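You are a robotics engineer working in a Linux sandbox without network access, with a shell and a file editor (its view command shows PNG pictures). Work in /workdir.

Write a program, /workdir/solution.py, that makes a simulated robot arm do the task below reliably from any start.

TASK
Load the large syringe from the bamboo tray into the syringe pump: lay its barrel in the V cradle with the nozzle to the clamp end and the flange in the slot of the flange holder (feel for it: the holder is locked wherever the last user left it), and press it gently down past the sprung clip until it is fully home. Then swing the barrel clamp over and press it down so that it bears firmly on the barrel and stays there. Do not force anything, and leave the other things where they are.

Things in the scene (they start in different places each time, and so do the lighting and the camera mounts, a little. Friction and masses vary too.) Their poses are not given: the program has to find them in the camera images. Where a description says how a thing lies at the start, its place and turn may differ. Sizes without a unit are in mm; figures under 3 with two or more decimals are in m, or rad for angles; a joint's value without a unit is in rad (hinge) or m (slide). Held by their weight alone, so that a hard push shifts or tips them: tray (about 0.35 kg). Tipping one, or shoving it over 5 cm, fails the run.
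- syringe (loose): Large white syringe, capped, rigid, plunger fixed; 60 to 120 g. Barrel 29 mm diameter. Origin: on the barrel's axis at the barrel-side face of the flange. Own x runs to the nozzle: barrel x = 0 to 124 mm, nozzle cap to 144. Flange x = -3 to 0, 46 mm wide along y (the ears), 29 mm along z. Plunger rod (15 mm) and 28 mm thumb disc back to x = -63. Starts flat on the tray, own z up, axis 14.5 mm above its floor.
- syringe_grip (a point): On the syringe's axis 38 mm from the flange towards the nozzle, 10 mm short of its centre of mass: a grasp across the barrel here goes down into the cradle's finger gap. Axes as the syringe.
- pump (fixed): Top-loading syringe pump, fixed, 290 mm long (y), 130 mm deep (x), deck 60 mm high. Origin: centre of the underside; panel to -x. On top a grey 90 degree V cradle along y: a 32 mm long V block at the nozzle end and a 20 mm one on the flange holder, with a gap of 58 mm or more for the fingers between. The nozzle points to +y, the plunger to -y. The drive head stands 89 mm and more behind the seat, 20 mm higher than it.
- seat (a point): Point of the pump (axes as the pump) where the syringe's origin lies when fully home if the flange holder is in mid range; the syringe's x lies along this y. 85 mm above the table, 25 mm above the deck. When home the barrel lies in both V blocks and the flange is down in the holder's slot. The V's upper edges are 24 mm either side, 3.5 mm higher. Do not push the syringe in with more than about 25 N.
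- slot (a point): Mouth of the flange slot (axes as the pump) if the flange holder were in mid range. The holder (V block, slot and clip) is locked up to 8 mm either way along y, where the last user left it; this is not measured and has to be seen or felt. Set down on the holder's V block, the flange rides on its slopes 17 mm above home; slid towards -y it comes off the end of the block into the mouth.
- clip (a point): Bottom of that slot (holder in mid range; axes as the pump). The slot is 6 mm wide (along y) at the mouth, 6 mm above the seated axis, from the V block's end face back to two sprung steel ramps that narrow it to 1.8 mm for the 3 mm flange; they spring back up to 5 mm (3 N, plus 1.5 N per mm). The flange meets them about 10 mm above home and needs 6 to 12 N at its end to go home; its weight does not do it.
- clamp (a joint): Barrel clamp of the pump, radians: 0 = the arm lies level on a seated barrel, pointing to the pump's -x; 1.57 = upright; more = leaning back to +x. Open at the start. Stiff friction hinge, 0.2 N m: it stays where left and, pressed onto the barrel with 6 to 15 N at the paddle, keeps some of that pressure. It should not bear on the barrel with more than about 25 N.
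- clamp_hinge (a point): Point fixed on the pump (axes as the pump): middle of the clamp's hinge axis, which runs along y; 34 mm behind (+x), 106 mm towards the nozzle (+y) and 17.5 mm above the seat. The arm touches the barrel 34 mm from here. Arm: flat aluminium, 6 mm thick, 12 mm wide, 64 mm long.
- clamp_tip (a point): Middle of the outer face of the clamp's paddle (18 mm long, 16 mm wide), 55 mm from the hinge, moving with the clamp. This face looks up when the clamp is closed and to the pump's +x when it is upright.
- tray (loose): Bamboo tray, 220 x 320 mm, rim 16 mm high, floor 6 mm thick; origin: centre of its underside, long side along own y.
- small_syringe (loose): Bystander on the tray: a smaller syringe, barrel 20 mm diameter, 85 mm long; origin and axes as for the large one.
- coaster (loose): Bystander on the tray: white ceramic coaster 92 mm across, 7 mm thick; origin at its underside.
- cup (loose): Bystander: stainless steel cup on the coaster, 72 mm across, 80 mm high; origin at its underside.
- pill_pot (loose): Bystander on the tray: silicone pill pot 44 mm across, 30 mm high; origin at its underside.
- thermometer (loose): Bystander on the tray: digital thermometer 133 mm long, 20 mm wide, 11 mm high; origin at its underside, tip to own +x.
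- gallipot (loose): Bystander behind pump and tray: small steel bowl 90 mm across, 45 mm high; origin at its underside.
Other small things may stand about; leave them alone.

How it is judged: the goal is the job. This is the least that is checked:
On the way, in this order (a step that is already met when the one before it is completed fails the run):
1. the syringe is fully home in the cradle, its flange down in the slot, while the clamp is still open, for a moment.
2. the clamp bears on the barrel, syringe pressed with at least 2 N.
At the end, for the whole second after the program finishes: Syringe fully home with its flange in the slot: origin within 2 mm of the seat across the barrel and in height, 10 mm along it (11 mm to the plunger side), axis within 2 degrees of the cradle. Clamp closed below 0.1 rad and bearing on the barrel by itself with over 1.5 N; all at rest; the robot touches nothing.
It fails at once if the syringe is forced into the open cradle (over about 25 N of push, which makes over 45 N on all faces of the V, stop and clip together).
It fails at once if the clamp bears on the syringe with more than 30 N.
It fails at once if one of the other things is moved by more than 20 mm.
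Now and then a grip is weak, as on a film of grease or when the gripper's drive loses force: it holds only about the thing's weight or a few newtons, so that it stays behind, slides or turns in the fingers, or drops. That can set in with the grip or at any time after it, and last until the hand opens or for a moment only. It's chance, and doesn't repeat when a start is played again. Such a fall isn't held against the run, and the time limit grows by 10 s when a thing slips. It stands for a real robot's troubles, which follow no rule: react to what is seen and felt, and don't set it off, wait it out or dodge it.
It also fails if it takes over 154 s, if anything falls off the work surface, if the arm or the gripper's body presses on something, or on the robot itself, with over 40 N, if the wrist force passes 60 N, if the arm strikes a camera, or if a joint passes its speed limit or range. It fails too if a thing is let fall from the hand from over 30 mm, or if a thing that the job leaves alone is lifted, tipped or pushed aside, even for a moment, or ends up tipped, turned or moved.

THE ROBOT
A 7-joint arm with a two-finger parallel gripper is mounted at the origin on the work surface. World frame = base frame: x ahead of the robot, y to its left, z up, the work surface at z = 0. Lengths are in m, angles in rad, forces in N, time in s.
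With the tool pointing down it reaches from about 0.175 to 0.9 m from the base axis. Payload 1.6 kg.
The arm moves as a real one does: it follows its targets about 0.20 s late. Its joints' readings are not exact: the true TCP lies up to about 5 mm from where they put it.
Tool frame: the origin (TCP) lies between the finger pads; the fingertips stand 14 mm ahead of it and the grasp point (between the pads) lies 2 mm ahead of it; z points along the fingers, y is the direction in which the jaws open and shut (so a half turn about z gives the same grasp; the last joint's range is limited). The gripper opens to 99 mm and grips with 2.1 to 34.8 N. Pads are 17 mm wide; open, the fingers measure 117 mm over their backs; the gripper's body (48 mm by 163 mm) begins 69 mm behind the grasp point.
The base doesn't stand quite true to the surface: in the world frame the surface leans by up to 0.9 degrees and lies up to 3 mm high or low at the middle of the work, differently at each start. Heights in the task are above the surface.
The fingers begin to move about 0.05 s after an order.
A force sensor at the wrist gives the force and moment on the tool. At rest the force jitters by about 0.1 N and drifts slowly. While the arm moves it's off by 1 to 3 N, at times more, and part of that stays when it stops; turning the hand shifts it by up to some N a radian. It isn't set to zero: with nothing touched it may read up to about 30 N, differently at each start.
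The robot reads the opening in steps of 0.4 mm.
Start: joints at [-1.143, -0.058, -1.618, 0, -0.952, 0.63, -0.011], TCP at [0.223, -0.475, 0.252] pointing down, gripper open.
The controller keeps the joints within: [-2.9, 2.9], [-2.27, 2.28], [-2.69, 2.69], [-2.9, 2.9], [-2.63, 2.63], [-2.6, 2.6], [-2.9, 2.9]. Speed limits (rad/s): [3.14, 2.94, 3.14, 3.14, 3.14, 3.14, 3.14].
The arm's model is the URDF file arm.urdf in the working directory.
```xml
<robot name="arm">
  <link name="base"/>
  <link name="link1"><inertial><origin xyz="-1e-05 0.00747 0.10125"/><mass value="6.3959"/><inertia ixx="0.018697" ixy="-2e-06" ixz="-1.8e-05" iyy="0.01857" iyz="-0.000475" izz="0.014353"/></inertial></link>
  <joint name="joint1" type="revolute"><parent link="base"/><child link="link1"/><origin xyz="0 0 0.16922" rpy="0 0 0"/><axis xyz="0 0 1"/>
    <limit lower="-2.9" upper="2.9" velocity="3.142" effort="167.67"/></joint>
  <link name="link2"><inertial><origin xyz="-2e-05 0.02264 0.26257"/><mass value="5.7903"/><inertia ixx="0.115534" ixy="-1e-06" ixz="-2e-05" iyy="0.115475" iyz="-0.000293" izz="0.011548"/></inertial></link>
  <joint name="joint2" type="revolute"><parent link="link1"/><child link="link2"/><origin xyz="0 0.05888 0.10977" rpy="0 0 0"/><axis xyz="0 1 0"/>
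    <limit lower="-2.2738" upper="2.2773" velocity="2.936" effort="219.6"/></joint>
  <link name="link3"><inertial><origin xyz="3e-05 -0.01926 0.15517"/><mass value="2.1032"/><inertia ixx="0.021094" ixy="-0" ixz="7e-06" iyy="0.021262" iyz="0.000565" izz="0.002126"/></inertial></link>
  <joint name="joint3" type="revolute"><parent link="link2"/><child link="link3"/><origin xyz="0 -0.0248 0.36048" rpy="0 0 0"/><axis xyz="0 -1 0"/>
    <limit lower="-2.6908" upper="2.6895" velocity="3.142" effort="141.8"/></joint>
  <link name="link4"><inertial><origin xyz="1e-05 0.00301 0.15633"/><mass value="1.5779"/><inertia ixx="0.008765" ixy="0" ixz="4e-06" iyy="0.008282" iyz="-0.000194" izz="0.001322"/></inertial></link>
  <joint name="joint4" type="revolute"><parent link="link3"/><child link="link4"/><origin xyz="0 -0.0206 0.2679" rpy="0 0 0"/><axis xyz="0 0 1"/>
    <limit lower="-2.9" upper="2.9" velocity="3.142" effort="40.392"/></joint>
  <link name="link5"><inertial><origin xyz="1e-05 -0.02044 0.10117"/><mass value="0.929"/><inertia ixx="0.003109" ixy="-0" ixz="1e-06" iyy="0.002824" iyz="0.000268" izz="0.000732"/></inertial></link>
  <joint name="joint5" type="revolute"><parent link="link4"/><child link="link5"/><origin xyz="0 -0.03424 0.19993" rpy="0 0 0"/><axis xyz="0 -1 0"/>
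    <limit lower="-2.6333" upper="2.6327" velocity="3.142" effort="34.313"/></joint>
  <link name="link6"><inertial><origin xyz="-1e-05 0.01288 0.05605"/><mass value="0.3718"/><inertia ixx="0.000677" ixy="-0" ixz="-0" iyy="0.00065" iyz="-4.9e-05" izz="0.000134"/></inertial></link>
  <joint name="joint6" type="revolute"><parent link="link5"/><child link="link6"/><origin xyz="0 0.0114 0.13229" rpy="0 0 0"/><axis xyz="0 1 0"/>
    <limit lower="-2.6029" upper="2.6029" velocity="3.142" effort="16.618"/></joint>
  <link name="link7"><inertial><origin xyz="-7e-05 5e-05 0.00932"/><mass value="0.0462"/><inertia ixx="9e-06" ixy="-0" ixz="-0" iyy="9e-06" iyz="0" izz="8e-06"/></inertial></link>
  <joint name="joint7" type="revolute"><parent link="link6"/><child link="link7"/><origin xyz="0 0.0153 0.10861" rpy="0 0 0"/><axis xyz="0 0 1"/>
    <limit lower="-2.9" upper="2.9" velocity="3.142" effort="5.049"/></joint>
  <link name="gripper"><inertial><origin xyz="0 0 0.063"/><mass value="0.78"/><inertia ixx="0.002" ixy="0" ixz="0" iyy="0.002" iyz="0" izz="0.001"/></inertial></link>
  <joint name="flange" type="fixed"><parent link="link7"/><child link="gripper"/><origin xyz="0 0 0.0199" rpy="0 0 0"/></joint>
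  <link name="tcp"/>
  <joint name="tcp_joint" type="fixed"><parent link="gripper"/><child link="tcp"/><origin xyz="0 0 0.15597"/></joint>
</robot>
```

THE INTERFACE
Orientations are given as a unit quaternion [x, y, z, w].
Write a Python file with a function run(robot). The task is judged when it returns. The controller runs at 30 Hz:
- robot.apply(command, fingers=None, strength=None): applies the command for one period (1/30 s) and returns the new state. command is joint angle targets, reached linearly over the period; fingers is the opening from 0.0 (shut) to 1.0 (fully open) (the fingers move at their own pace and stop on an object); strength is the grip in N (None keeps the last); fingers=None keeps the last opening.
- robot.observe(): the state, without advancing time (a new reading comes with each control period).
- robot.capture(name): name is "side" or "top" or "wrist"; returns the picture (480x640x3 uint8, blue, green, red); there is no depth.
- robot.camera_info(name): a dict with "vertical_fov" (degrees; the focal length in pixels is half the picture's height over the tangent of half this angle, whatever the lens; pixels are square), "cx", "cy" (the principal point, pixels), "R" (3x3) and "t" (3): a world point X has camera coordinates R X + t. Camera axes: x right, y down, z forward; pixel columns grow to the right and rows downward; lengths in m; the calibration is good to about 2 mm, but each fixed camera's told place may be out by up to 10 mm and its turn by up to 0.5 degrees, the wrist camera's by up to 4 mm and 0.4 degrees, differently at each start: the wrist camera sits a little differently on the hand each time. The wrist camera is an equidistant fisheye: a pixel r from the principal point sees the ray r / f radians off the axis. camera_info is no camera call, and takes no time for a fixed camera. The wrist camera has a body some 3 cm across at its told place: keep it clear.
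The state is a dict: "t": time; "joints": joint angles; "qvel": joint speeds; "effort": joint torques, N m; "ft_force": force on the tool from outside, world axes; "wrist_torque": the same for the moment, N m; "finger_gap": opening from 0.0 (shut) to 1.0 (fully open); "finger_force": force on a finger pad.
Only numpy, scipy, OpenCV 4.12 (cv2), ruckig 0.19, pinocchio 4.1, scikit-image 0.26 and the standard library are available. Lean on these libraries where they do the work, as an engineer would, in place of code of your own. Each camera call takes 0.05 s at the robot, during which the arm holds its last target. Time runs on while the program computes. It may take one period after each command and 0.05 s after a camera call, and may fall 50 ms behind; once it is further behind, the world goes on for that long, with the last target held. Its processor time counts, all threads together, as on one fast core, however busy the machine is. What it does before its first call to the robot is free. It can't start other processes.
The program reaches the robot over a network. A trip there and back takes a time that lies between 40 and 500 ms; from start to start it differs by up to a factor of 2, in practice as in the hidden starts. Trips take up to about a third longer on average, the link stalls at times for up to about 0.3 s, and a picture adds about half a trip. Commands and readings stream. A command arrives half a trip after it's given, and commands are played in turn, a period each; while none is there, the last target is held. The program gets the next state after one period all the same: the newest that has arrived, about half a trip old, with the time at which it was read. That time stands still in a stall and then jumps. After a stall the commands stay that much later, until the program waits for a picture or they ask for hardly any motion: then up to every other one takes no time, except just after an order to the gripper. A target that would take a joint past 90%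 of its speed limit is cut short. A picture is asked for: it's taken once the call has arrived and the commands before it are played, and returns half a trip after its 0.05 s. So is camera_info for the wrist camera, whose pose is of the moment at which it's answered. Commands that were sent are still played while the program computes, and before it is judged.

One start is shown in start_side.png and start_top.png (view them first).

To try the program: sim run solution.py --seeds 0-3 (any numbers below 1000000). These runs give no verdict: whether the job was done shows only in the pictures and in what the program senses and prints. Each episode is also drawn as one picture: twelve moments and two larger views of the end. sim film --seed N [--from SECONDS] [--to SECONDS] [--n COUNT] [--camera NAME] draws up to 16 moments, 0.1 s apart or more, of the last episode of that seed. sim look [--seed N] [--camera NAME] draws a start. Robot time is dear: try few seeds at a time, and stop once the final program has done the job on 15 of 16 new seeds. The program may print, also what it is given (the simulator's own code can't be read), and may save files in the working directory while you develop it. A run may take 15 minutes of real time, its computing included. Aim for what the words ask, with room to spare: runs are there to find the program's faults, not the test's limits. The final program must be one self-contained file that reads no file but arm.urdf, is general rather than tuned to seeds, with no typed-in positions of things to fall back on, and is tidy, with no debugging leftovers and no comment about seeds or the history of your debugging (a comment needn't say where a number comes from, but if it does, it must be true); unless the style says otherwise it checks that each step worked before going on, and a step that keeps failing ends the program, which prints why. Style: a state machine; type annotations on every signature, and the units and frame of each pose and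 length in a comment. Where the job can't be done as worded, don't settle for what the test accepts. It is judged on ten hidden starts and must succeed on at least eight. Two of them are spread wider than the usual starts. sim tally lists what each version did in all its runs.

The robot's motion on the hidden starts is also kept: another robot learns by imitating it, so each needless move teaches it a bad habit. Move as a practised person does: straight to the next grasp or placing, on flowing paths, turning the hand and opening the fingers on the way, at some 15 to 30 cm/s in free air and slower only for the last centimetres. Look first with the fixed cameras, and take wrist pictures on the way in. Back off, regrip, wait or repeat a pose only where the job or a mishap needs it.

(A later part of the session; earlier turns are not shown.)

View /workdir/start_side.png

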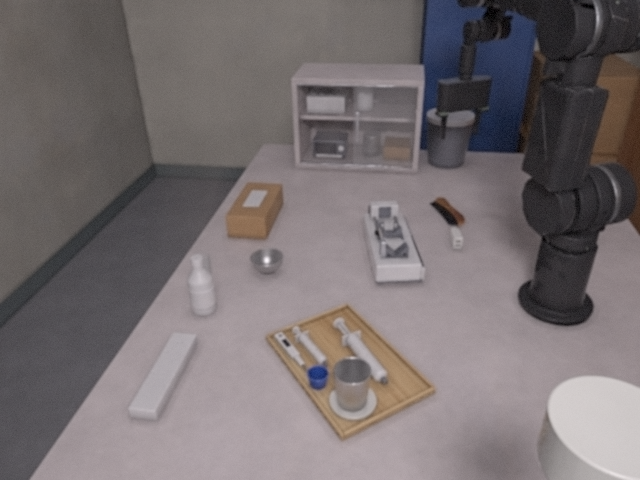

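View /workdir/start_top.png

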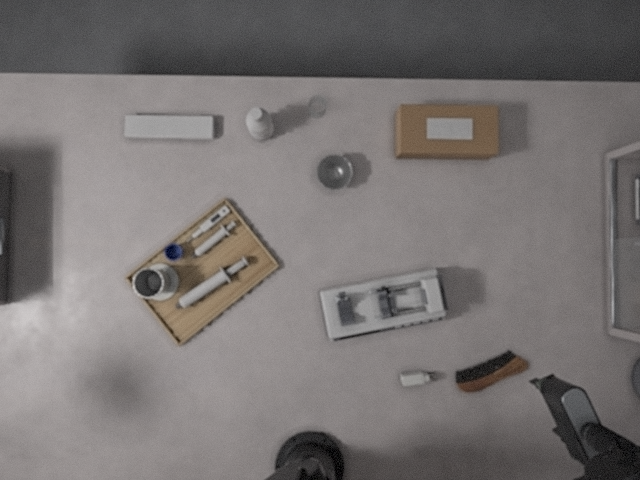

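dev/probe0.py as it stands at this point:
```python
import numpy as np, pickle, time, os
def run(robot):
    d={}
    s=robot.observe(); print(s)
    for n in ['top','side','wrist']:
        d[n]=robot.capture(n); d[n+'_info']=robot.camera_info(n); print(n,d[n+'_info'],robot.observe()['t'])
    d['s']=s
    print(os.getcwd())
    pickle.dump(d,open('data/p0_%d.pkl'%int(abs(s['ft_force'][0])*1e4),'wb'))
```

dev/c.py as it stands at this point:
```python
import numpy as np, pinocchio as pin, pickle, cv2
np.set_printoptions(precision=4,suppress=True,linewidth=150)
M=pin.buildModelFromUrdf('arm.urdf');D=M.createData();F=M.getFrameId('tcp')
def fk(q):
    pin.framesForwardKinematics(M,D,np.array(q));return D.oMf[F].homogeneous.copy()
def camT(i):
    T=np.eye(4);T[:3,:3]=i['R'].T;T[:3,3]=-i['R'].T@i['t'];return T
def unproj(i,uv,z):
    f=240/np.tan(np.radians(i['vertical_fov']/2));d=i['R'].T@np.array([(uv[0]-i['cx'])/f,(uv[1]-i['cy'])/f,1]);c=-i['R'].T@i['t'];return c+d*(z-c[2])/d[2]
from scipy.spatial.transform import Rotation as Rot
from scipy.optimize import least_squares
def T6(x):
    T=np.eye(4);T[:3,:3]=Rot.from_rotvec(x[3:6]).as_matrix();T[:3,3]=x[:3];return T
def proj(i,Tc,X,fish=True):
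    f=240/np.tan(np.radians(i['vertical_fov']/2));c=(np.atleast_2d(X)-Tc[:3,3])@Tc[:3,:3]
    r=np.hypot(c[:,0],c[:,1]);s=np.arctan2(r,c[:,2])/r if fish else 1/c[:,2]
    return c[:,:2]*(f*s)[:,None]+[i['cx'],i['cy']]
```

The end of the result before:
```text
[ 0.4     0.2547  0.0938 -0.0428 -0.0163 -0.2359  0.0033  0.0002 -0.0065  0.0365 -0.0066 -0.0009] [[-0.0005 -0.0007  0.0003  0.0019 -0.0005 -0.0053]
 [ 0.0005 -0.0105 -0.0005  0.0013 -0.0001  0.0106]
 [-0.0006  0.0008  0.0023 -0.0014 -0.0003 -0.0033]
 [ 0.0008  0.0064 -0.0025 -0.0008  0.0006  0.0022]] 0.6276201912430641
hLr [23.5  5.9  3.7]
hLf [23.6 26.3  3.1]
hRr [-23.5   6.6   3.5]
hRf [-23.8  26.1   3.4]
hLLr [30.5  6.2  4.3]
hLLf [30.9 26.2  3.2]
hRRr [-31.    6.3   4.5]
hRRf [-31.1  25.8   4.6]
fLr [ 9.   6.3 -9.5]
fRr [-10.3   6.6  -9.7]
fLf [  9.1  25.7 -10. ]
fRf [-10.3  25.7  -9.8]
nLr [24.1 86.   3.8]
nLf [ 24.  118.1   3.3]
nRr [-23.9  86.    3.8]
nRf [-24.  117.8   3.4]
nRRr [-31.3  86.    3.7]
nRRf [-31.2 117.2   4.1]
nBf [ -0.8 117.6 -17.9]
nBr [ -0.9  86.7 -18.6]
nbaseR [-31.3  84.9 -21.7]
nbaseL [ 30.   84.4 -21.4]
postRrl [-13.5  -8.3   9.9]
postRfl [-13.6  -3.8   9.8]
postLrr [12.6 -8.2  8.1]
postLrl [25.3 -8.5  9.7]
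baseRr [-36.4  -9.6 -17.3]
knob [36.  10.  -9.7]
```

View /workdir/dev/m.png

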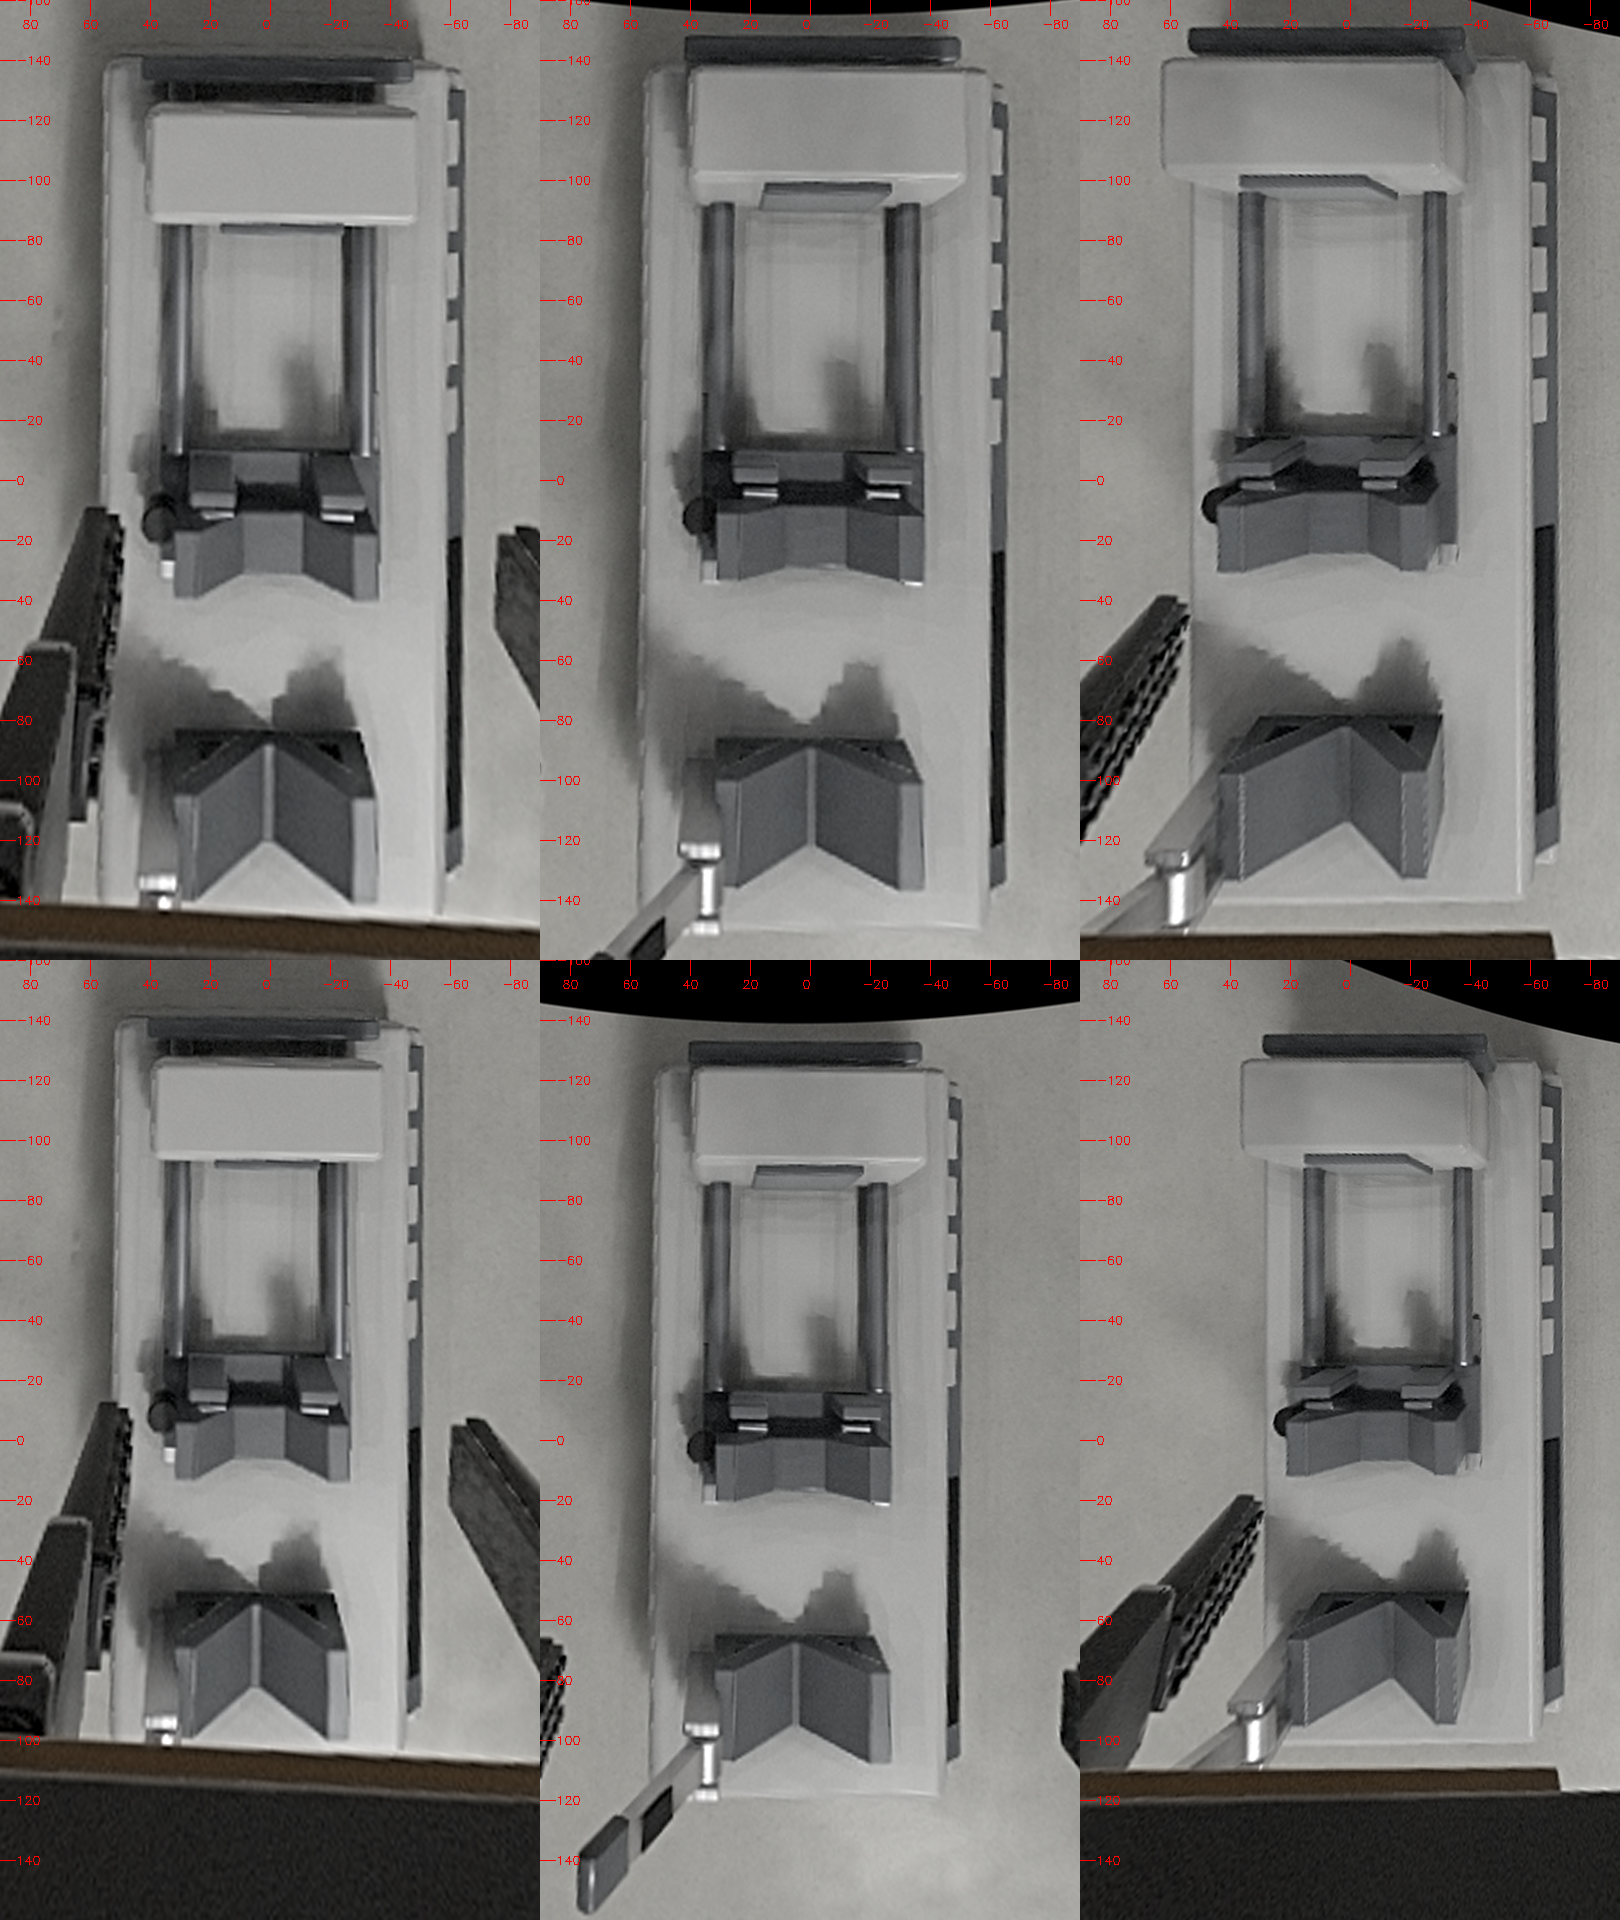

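```bash
cd /workdir; cat > dev/probe0.py <<'E'
import numpy as np, pickle, glob
def run(robot):
    d={}
    s=robot.observe()
    for n in ['top','side','wrist']:
        d[n]=robot.capture(n); d[n+'_info']=robot.camera_info(n)
    d['s']=s
    name='data/st_%d.pkl'%int(abs(s['ft_force'][0])*1e4);print(name,robot.observe()['t'])
    pickle.dump(d,open(name,'wb'))
E
sim run dev/probe0.py --seeds 0-15 | grep -E "^seed|data/" | paste - - | tee dev/st.txt; python - <<'E'
import sys,re,os;sys.path.insert(0,'dev')
from c import *
ims=[]
for l in open('dev/st.txt'):
    m=re.match(r'seed (\d+).*(data/st_\d+.pkl)',l);os.rename(m[2],f'data/s{m[1]}.pkl');d=pickle.load(open(f'data/s{m[1]}.pkl','rb'))
    H=np.linalg.inv(fk(d['s']['joints']))@camT(d['wrist_info']);i=d['wrist_info']
    print(m[1],H[:3,3]*1e3,H[:3,2],i['vertical_fov'],i['cx'],i['cy'],proj(i,H,[[0,.0495,.014],[0,-.0495,.014]]).ravel())
    im=d['wrist'].copy()
    im=cv2.resize(im[270:400,190:550],None,fx=2.5,fy=2.5,interpolation=cv2.INTER_CUBIC);im=(255*(im/255.)**.6).astype('u1')
    for p in proj(i,H,[[a,b,.014] for a in (-.0085,.0085) for b in (-.0495,.0495)]):cv2.circle(im,tuple(((p-[190,270]+.5)*2.5).astype(int)),2,(0,0,255),-1)
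    ims.append(im)
cv2.imwrite('dev/m.png',np.vstack([np.hstack(ims[i*2:i*2+2]) for i in range(5)]))
E
```

View /workdir/dev/m.png

```text
seed 0: ran (3.53 s)	    data/st_28656.pkl 2.0417
seed 1: ran (4.23 s)	    data/st_8356.pkl 2.675
seed 2: ran (4.25 s)	    data/st_2139.pkl 2.7
seed 3: ran (3.52 s)	    data/st_26089.pkl 2.0333
seed 4: ran (4.23 s)	    data/st_64796.pkl 2.675
seed 5: ran (4.24 s)	    data/st_12837.pkl 2.6917
seed 6: ran (3.73 s)	    data/st_29089.pkl 2.2167
seed 7: ran (4.23 s)	    data/st_15458.pkl 2.6833
seed 8: ran (4.25 s)	    data/st_1054.pkl 2.7
seed 9: ran (3.75 s)	    data/st_28871.pkl 2.2417
seed 10: ran (3.73 s)	    data/st_18450.pkl 2.2333
seed 11: ran (4.23 s)	    data/st_43233.pkl 2.675
seed 12: ran (4.24 s)	    data/st_22318.pkl 2.6917
seed 13: ran (4.14 s)	    data/st_13650.pkl 2.6
seed 14: ran (4.24 s)	    data/st_35699.pkl 2.6917
seed 15: ran (4.23 s)	    data/st_12834.pkl 2.6833
0 [ -78.7116   20.2672 -135.1008] [0.2866 0.0002 0.9581] 65.70646984690485 316.35136376871804 238.23451105821158 [252.1768 309.9923 463.0887 307.0135]
1 [ -78.7182   20.2689 -135.1174] [0.2865 0.0002 0.9581] 65.70646984690485 316.35136376871804 238.23451105821158 [252.1892 310.0008 463.0804 307.0205]
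2 [ -78.7176   20.2761 -135.1143] [0.2865 0.0002 0.9581] 65.70646984690485 316.35136376871804 238.23451105821158 [252.2032 310.0046 463.0961 307.0223]
3 [ -78.7141   20.2689 -135.1005] [0.2866 0.0002 0.9581] 65.70646984690485 316.35136376871804 238.23451105821158 [252.1821 309.998  463.0926 307.0175]
4 [ -78.7134   20.2648 -135.1053] [0.2866 0.0002 0.9581] 65.70646984690485 316.35136376871804 238.23451105821158 [252.1751 309.9958 463.0821 307.0147]
5 [ -78.7117   20.2767 -135.1006] [0.2866 0.0002 0.9581] 65.70646984690485 316.35136376871804 238.23451105821158 [252.2013 309.9954 463.1109 307.0126]
6 [ -78.716    20.2704 -135.1049] [0.2866 0.0002 0.9581] 65.70646984690485 316.35136376871804 238.23451105821158 [252.187  310.0032 463.0917 307.0229]
7 [ -78.7149   20.2706 -135.1087] [0.2866 0.0002 0.9581] 65.70646984690485 316.35136376871804 238.23451105821158 [252.1903 309.9945 463.0915 307.0146]
8 [ -78.7148   20.2789 -135.1068] [0.2866 0.0002 0.9581] 65.70646984690485 316.35136376871804 238.23451105821158 [252.2049 309.9999 463.1061 307.0181]
9 [ -78.7135   20.2692 -135.1046] [0.2865 0.0002 0.9581] 65.70646984690485 316.35136376871804 238.23451105821158 [252.1826 310.003  463.0894 307.021 ]
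10 [ -78.711    20.2667 -135.1048] [0.2866 0.0002 0.9581] 65.70646984690485 316.35136376871804 238.23451105821158 [252.1781 309.9917 463.0862 307.011 ]
11 [ -78.7156   20.2771 -135.1011] [0.2866 0.0002 0.9581] 65.70646984690485 316.35136376871804 238.23451105821158 [252.2033 310.0038 463.1105 307.0214]
12 [ -78.713    20.2714 -135.1054] [0.2866 0.0002 0.9581] 65.70646984690485 316.35136376871804 238.23451105821158 [252.1889 309.9953 463.0942 307.0154]
13 [ -78.7085   20.2748 -135.0962] [0.2866 0.0002 0.9581] 65.70646984690485 316.35136376871804 238.23451105821158 [252.192  309.9946 463.1083 307.0126]
14 [ -78.7149   20.2729 -135.1167] [0.2865 0.0002 0.9581] 65.70646984690485 316.35136376871804 238.23451105821158 [252.1955 309.9941 463.0879 307.0144]
15 [ -78.7186   20.2732 -135.1124] [0.2866 0.0002 0.9581] 65.70646984690485 316.35136376871804 238.23451105821158 [252.1949 310.0002 463.0899 307.0199]
```

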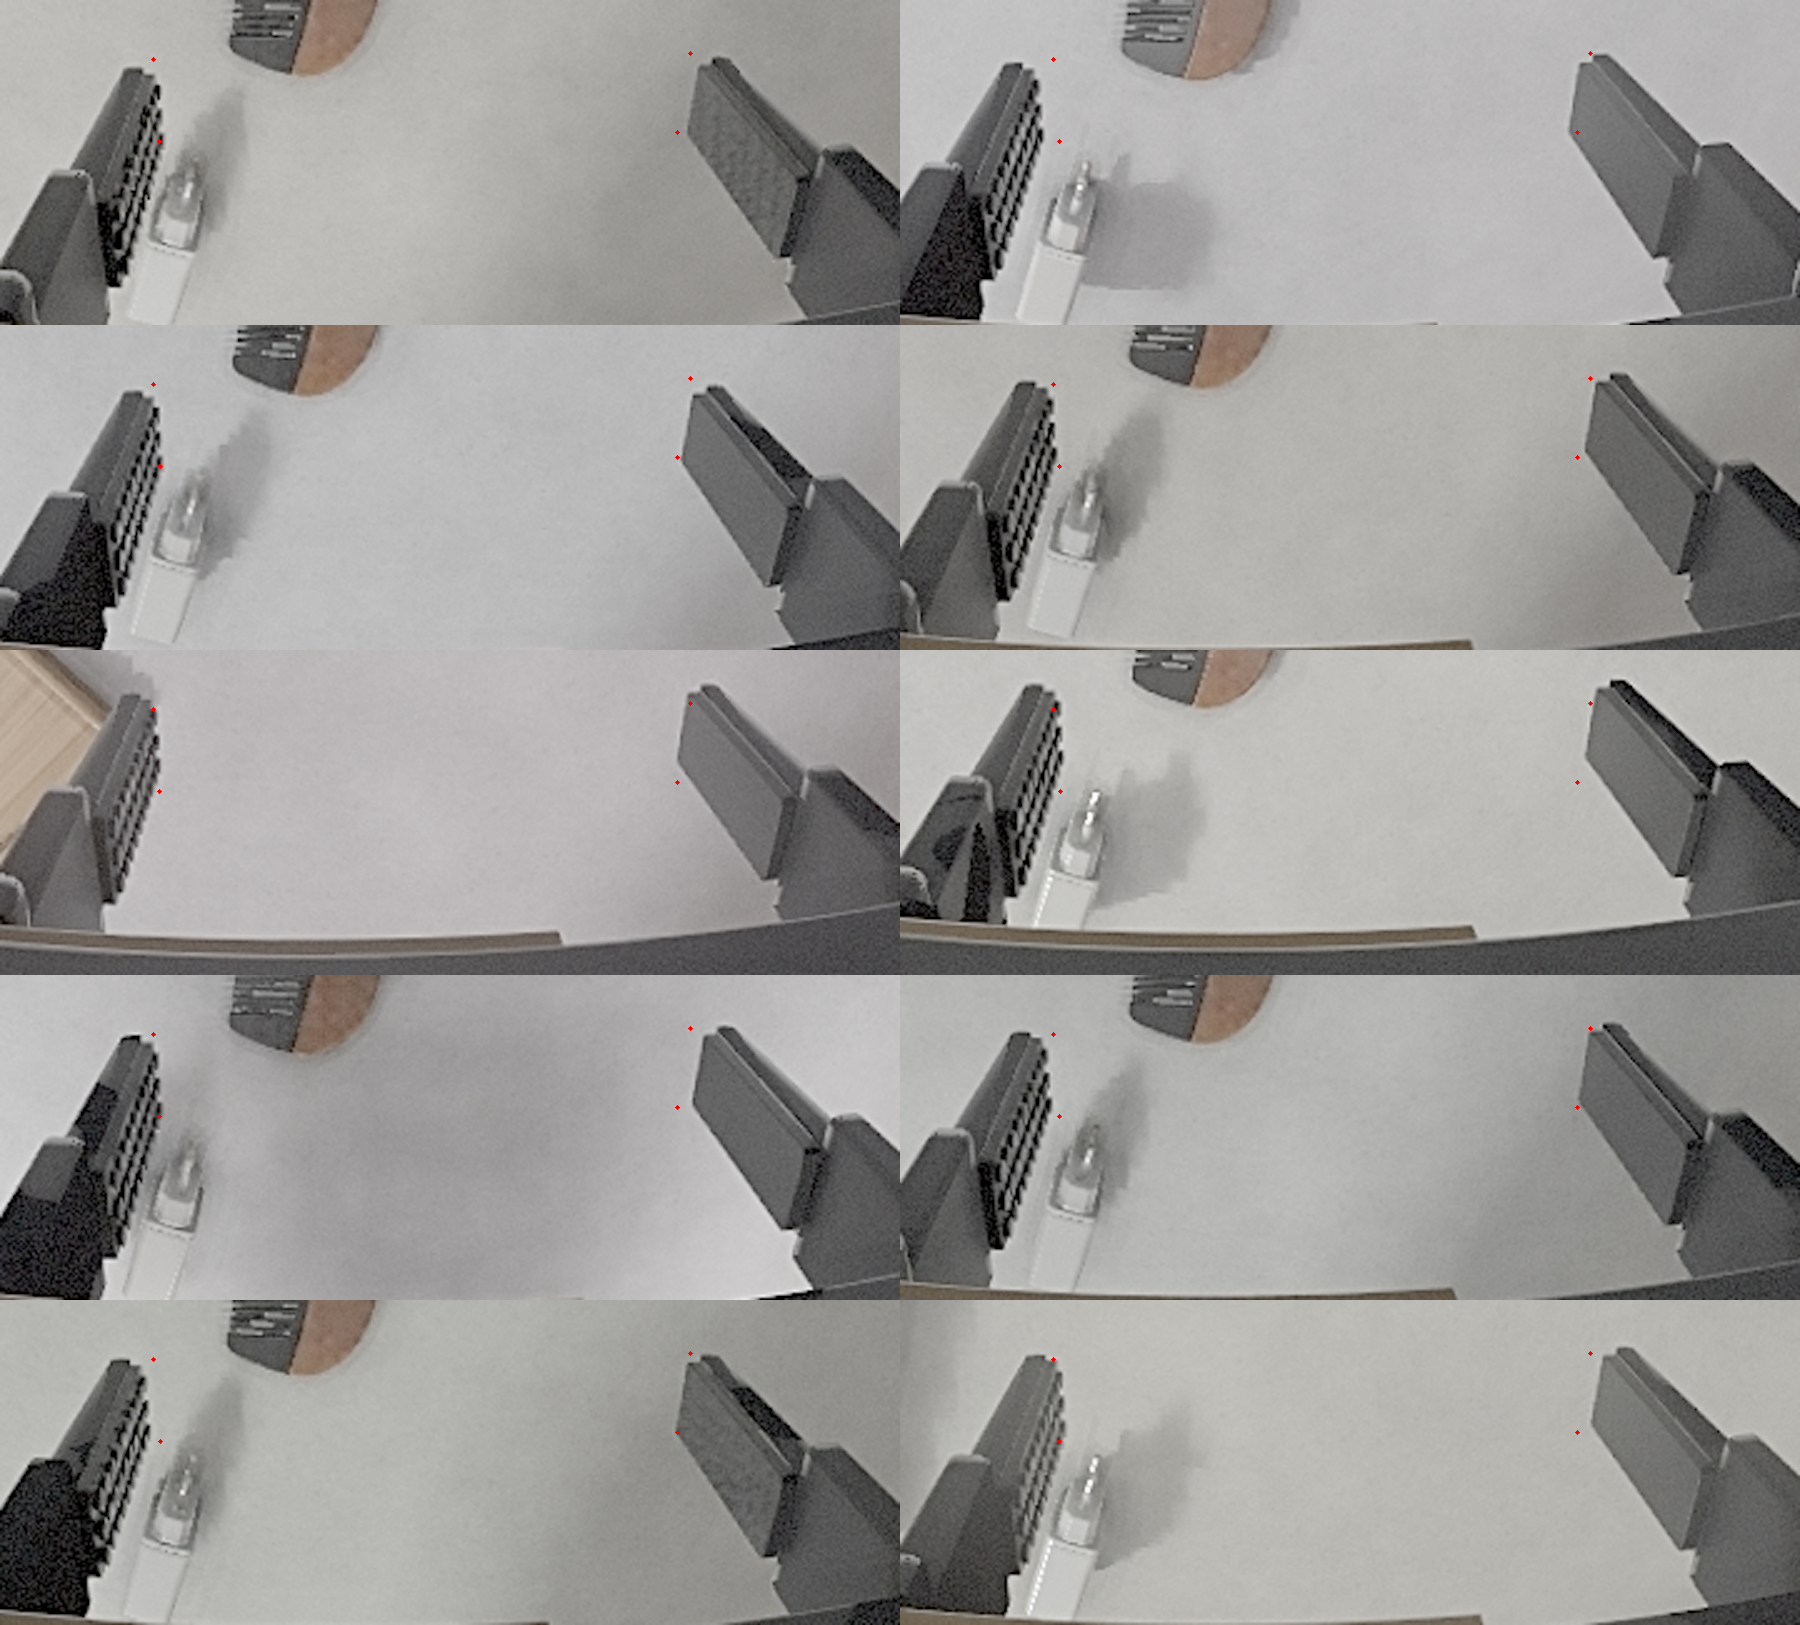

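```bash
cd /workdir; cat > dev/vis.py <<'E'
from __future__ import annotations
from dataclasses import dataclass, replace
from typing import Any, Callable, Optional, Sequence
import cv2
import numpy as np
import pinocchio as pin
from scipy.spatial.transform import Rotation
Array = np.ndarray
MM = 1e-3
cv2.setNumThreads(1)

def make_pose(position=(0,0,0), rotvec=(0,0,0)):
    pose = np.eye(4)
    pose[:3, :3] = pin.exp3(np.asarray(rotvec, float))
    pose[:3, 3] = position
    return pose
def transform(pose, points): return np.asarray(points) @ pose[:3, :3].T + pose[:3, 3]
inv=np.linalg.inv
@dataclass(frozen=True)
class Camera:
    pose: Array
    focal: float
    centre: Array
    fisheye: bool
    @staticmethod
    def from_info(info, fisheye):
        pose=np.eye(4);pose[:3,:3]=info["R"];pose[:3,3]=info["t"]
        return Camera(inv(pose), 240/np.tan(np.radians(info["vertical_fov"])/2), np.array([info["cx"],info["cy"]]), fisheye)
    def project(self, points):
        local=(points-self.pose[:3,3])@self.pose[:3,:3]
        radius=np.hypot(local[...,0],local[...,1])+1e-12
        scale=np.arctan2(radius,local[...,2])/radius if self.fisheye else 1/local[...,2]
        return local[...,:2]*(self.focal*scale)[...,None]+self.centre
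def sample(image,pixels):
    return cv2.remap(image,pixels.astype(np.float32),None,cv2.INTER_LINEAR,borderMode=cv2.BORDER_REPLICATE)
def whiteness(image):
    image=image.astype(np.float32)
    return 1.4*image[...,0]-0.4*image[...,2]

# (x0,x1,y0,y1,grey) mm
PUMP_PLAN=[(-62,55,-140,150,1.),(-31,31,86,118,-1.),(-34,34,-15,20,-1.),(-34,-26,-88,-15,0.),(26,34,-88,-15,0.),(-38,38,-134,-124,-.2)]
SYR_PLAN=[(-73,150,-30,30,-1.),(0,124,-14.5,14.5,1.),(-4,1,-23,23,1.),(-60,-3,-7.5,7.5,.7),(-64,-59,-14,14,1.)]
AREA=(0.12,0.80,-0.62,0.62)
def plan_view(image,cam,height,cell,area):
    xs=np.arange(area[0],area[1],cell);ys=np.arange(area[2],area[3],cell)
    gx,gy=np.meshgrid(xs,ys);grid=np.dstack([gx,gy,np.full_like(gx,height)])
    return sample(image,cam.project(grid)),grid
def match_plan(view,plan,cell,yaws,floor,allowed=None):
    half=int(0.165/cell)
    ax=np.arange(-half,half+1)*cell/MM;gx,gy=np.meshgrid(ax,ax);soft=cell/MM
    best=(-1,None,None)
    view=view-view.mean()
    for yaw in yaws:
        x=gx*np.cos(yaw)+gy*np.sin(yaw);y=-gx*np.sin(yaw)+gy*np.cos(yaw)
        t=np.zeros_like(x);m=None
        for x0,x1,y0,y1,g in plan:
            cover=np.clip(np.minimum(x-x0,x1-x)/soft+.5,0,1)*np.clip(np.minimum(y-y0,y1-y)/soft+.5,0,1)
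            t+=cover*(g-t)
            if m is None:m=cover>.99
        t=(t-t[m].mean())*m;t/=np.sqrt((t**2).sum());n=m.sum();m=(m/n).astype('f4')
        var=cv2.filter2D(view*view,-1,m)-cv2.filter2D(view,-1,m)**2
        s=cv2.filter2D(view,-1,t.astype('f4'))/np.sqrt(n*(np.maximum(var,0)+floor**2))
        if allowed is not None:s=s*allowed
        i=np.unravel_index(s.argmax(),s.shape)
        if s[i]>best[0]:best=(s[i],i,yaw)
    return best
def find_plan(image,cam,plan,height,floor,region=None):
    cell=.006
    view,grid=plan_view(cv2.GaussianBlur(image,(0,0),1.),cam,height,cell,AREA)
    allowed=None if region is None else plan_view(region,cam,height,cell,AREA)[0]
    s,i,yaw=match_plan(view,plan,cell,np.radians(np.arange(0,360,10)),floor,allowed)
    x,y,_=grid[i];cell=.003
    view,grid=plan_view(image,cam,height,cell,(x-.18,x+.18,y-.18,y+.18))
    s2,i,yaw=match_plan(view,plan,cell,yaw+np.radians(np.arange(-7.5,8,1.5)),floor,np.linalg.norm(grid[...,:2]-[x,y],axis=-1)<.015)
    return make_pose(grid[i],(0,0,yaw)),s2
def tray_region(image):
    im=cv2.GaussianBlur(image,(0,0),1.5).astype('f4');im/=np.median(im[120:420,100:540].reshape(-1,3),axis=0)
    brown=((im[...,2]-im[...,0])>.25*im[...,2]).astype('u1')
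    return cv2.morphologyEx(brown,cv2.MORPH_CLOSE,np.ones((21,21),'u1')).astype('f4')
E
cat > dev/t_top.py <<'E'
import sys,time;sys.path.insert(0,'dev')
from vis import *;import pickle
ims=[]
for s in range(16):
    d=pickle.load(open(f'data/s{s}.pkl','rb'));cam=Camera.from_info(d['top_info'],False);im=d['top'].copy();t=time.process_time()
    P,sp=find_plan(im.astype('f4').mean(2),cam,PUMP_PLAN,.078,10.);S,ss=find_plan(whiteness(im),cam,SYR_PLAN,.023,15.,tray_region(im))
    print(s,P[:2,3].round(3),round(np.degrees(np.arctan2(P[1,0],P[0,0])),1),round(sp,2),S[:2,3].round(3),round(np.degrees(np.arctan2(S[1,0],S[0,0])),1),round(ss,2),time.process_time()-t)
    for T,pl in((P,PUMP_PLAN[1:3]),(S,SYR_PLAN[1:])):
        for a,b,c,e,_ in pl:cv2.polylines(im,[(cam.project(transform(T,np.array([[a,c,0],[b,c,0],[b,e,0],[a,e,0]])*MM))*16).astype('i4')],1,(0,0,255),1,16,4)
    ims.append(im[150:400,90:540])
cv2.imwrite('dev/m.png',np.vstack([np.hstack(ims[i*4:i*4+4]) for i in range(4)]))
E
python dev/t_top.py
```

View /workdir/dev/m.png

```text
0 [0.417 0.259] -14.5 0.63 [ 0.486 -0.134] -81.5 0.69 0.62065762
1 [ 0.483 -0.194] 10.0 0.63 [0.465 0.136] 93.0 0.78 0.5126182100000003
2 [0.453 0.187] -13.0 0.65 [ 0.546 -0.227] 87.0 0.76 0.5044117399999997
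3 [ 0.534 -0.128] 1.5 0.66 [0.45 0.22] 80.0 0.71 0.5035560289999998
4 [0.417 0.289] -13.0 0.65 [ 0.366 -0.227] 68.5 0.78 0.5101999100000003
5 [ 0.465 -0.215] -7.0 0.65 [0.414 0.136] 87.0 0.73 0.5292084900000003
6 [0.546 0.25 ] -3.0 0.61 [ 0.519 -0.242] 51.5 0.81 0.5649113300000002
7 [ 0.54  -0.293] -8.5 0.67 [0.48  0.241] 107.0 0.81 0.5394332200000003
8 [0.495 0.229] 7.0 0.62 [ 0.495 -0.083] -103.0 0.7 0.5515037200000004
9 [ 0.426 -0.305] 7.0 0.6 [0.57  0.034] 97.0 0.79 0.5524697700000001
10 [0.516 0.193] -10.0 0.62 [ 0.414 -0.332] 90.0 0.79 0.5448036790000002
11 [0.381 0.304] -14.5 0.65 [ 0.384 -0.239] 100.0 0.77 0.5521084300000005
12 [ 0.54  -0.194] -10.0 0.67 [0.381 0.229] 98.5 0.85 0.5620309599999995
13 [ 0.567 -0.218] -7.0 0.67 [0.525 0.199] 47.0 0.75 0.5453708200000005
14 [ 0.456 -0.161] 8.5 0.64 [0.408 0.229] 118.5 0.83 0.5234762000000011
15 [0.495 0.193] 165.5 0.63 [ 0.561 -0.26 ] -86.0 0.81 0.53112709
```

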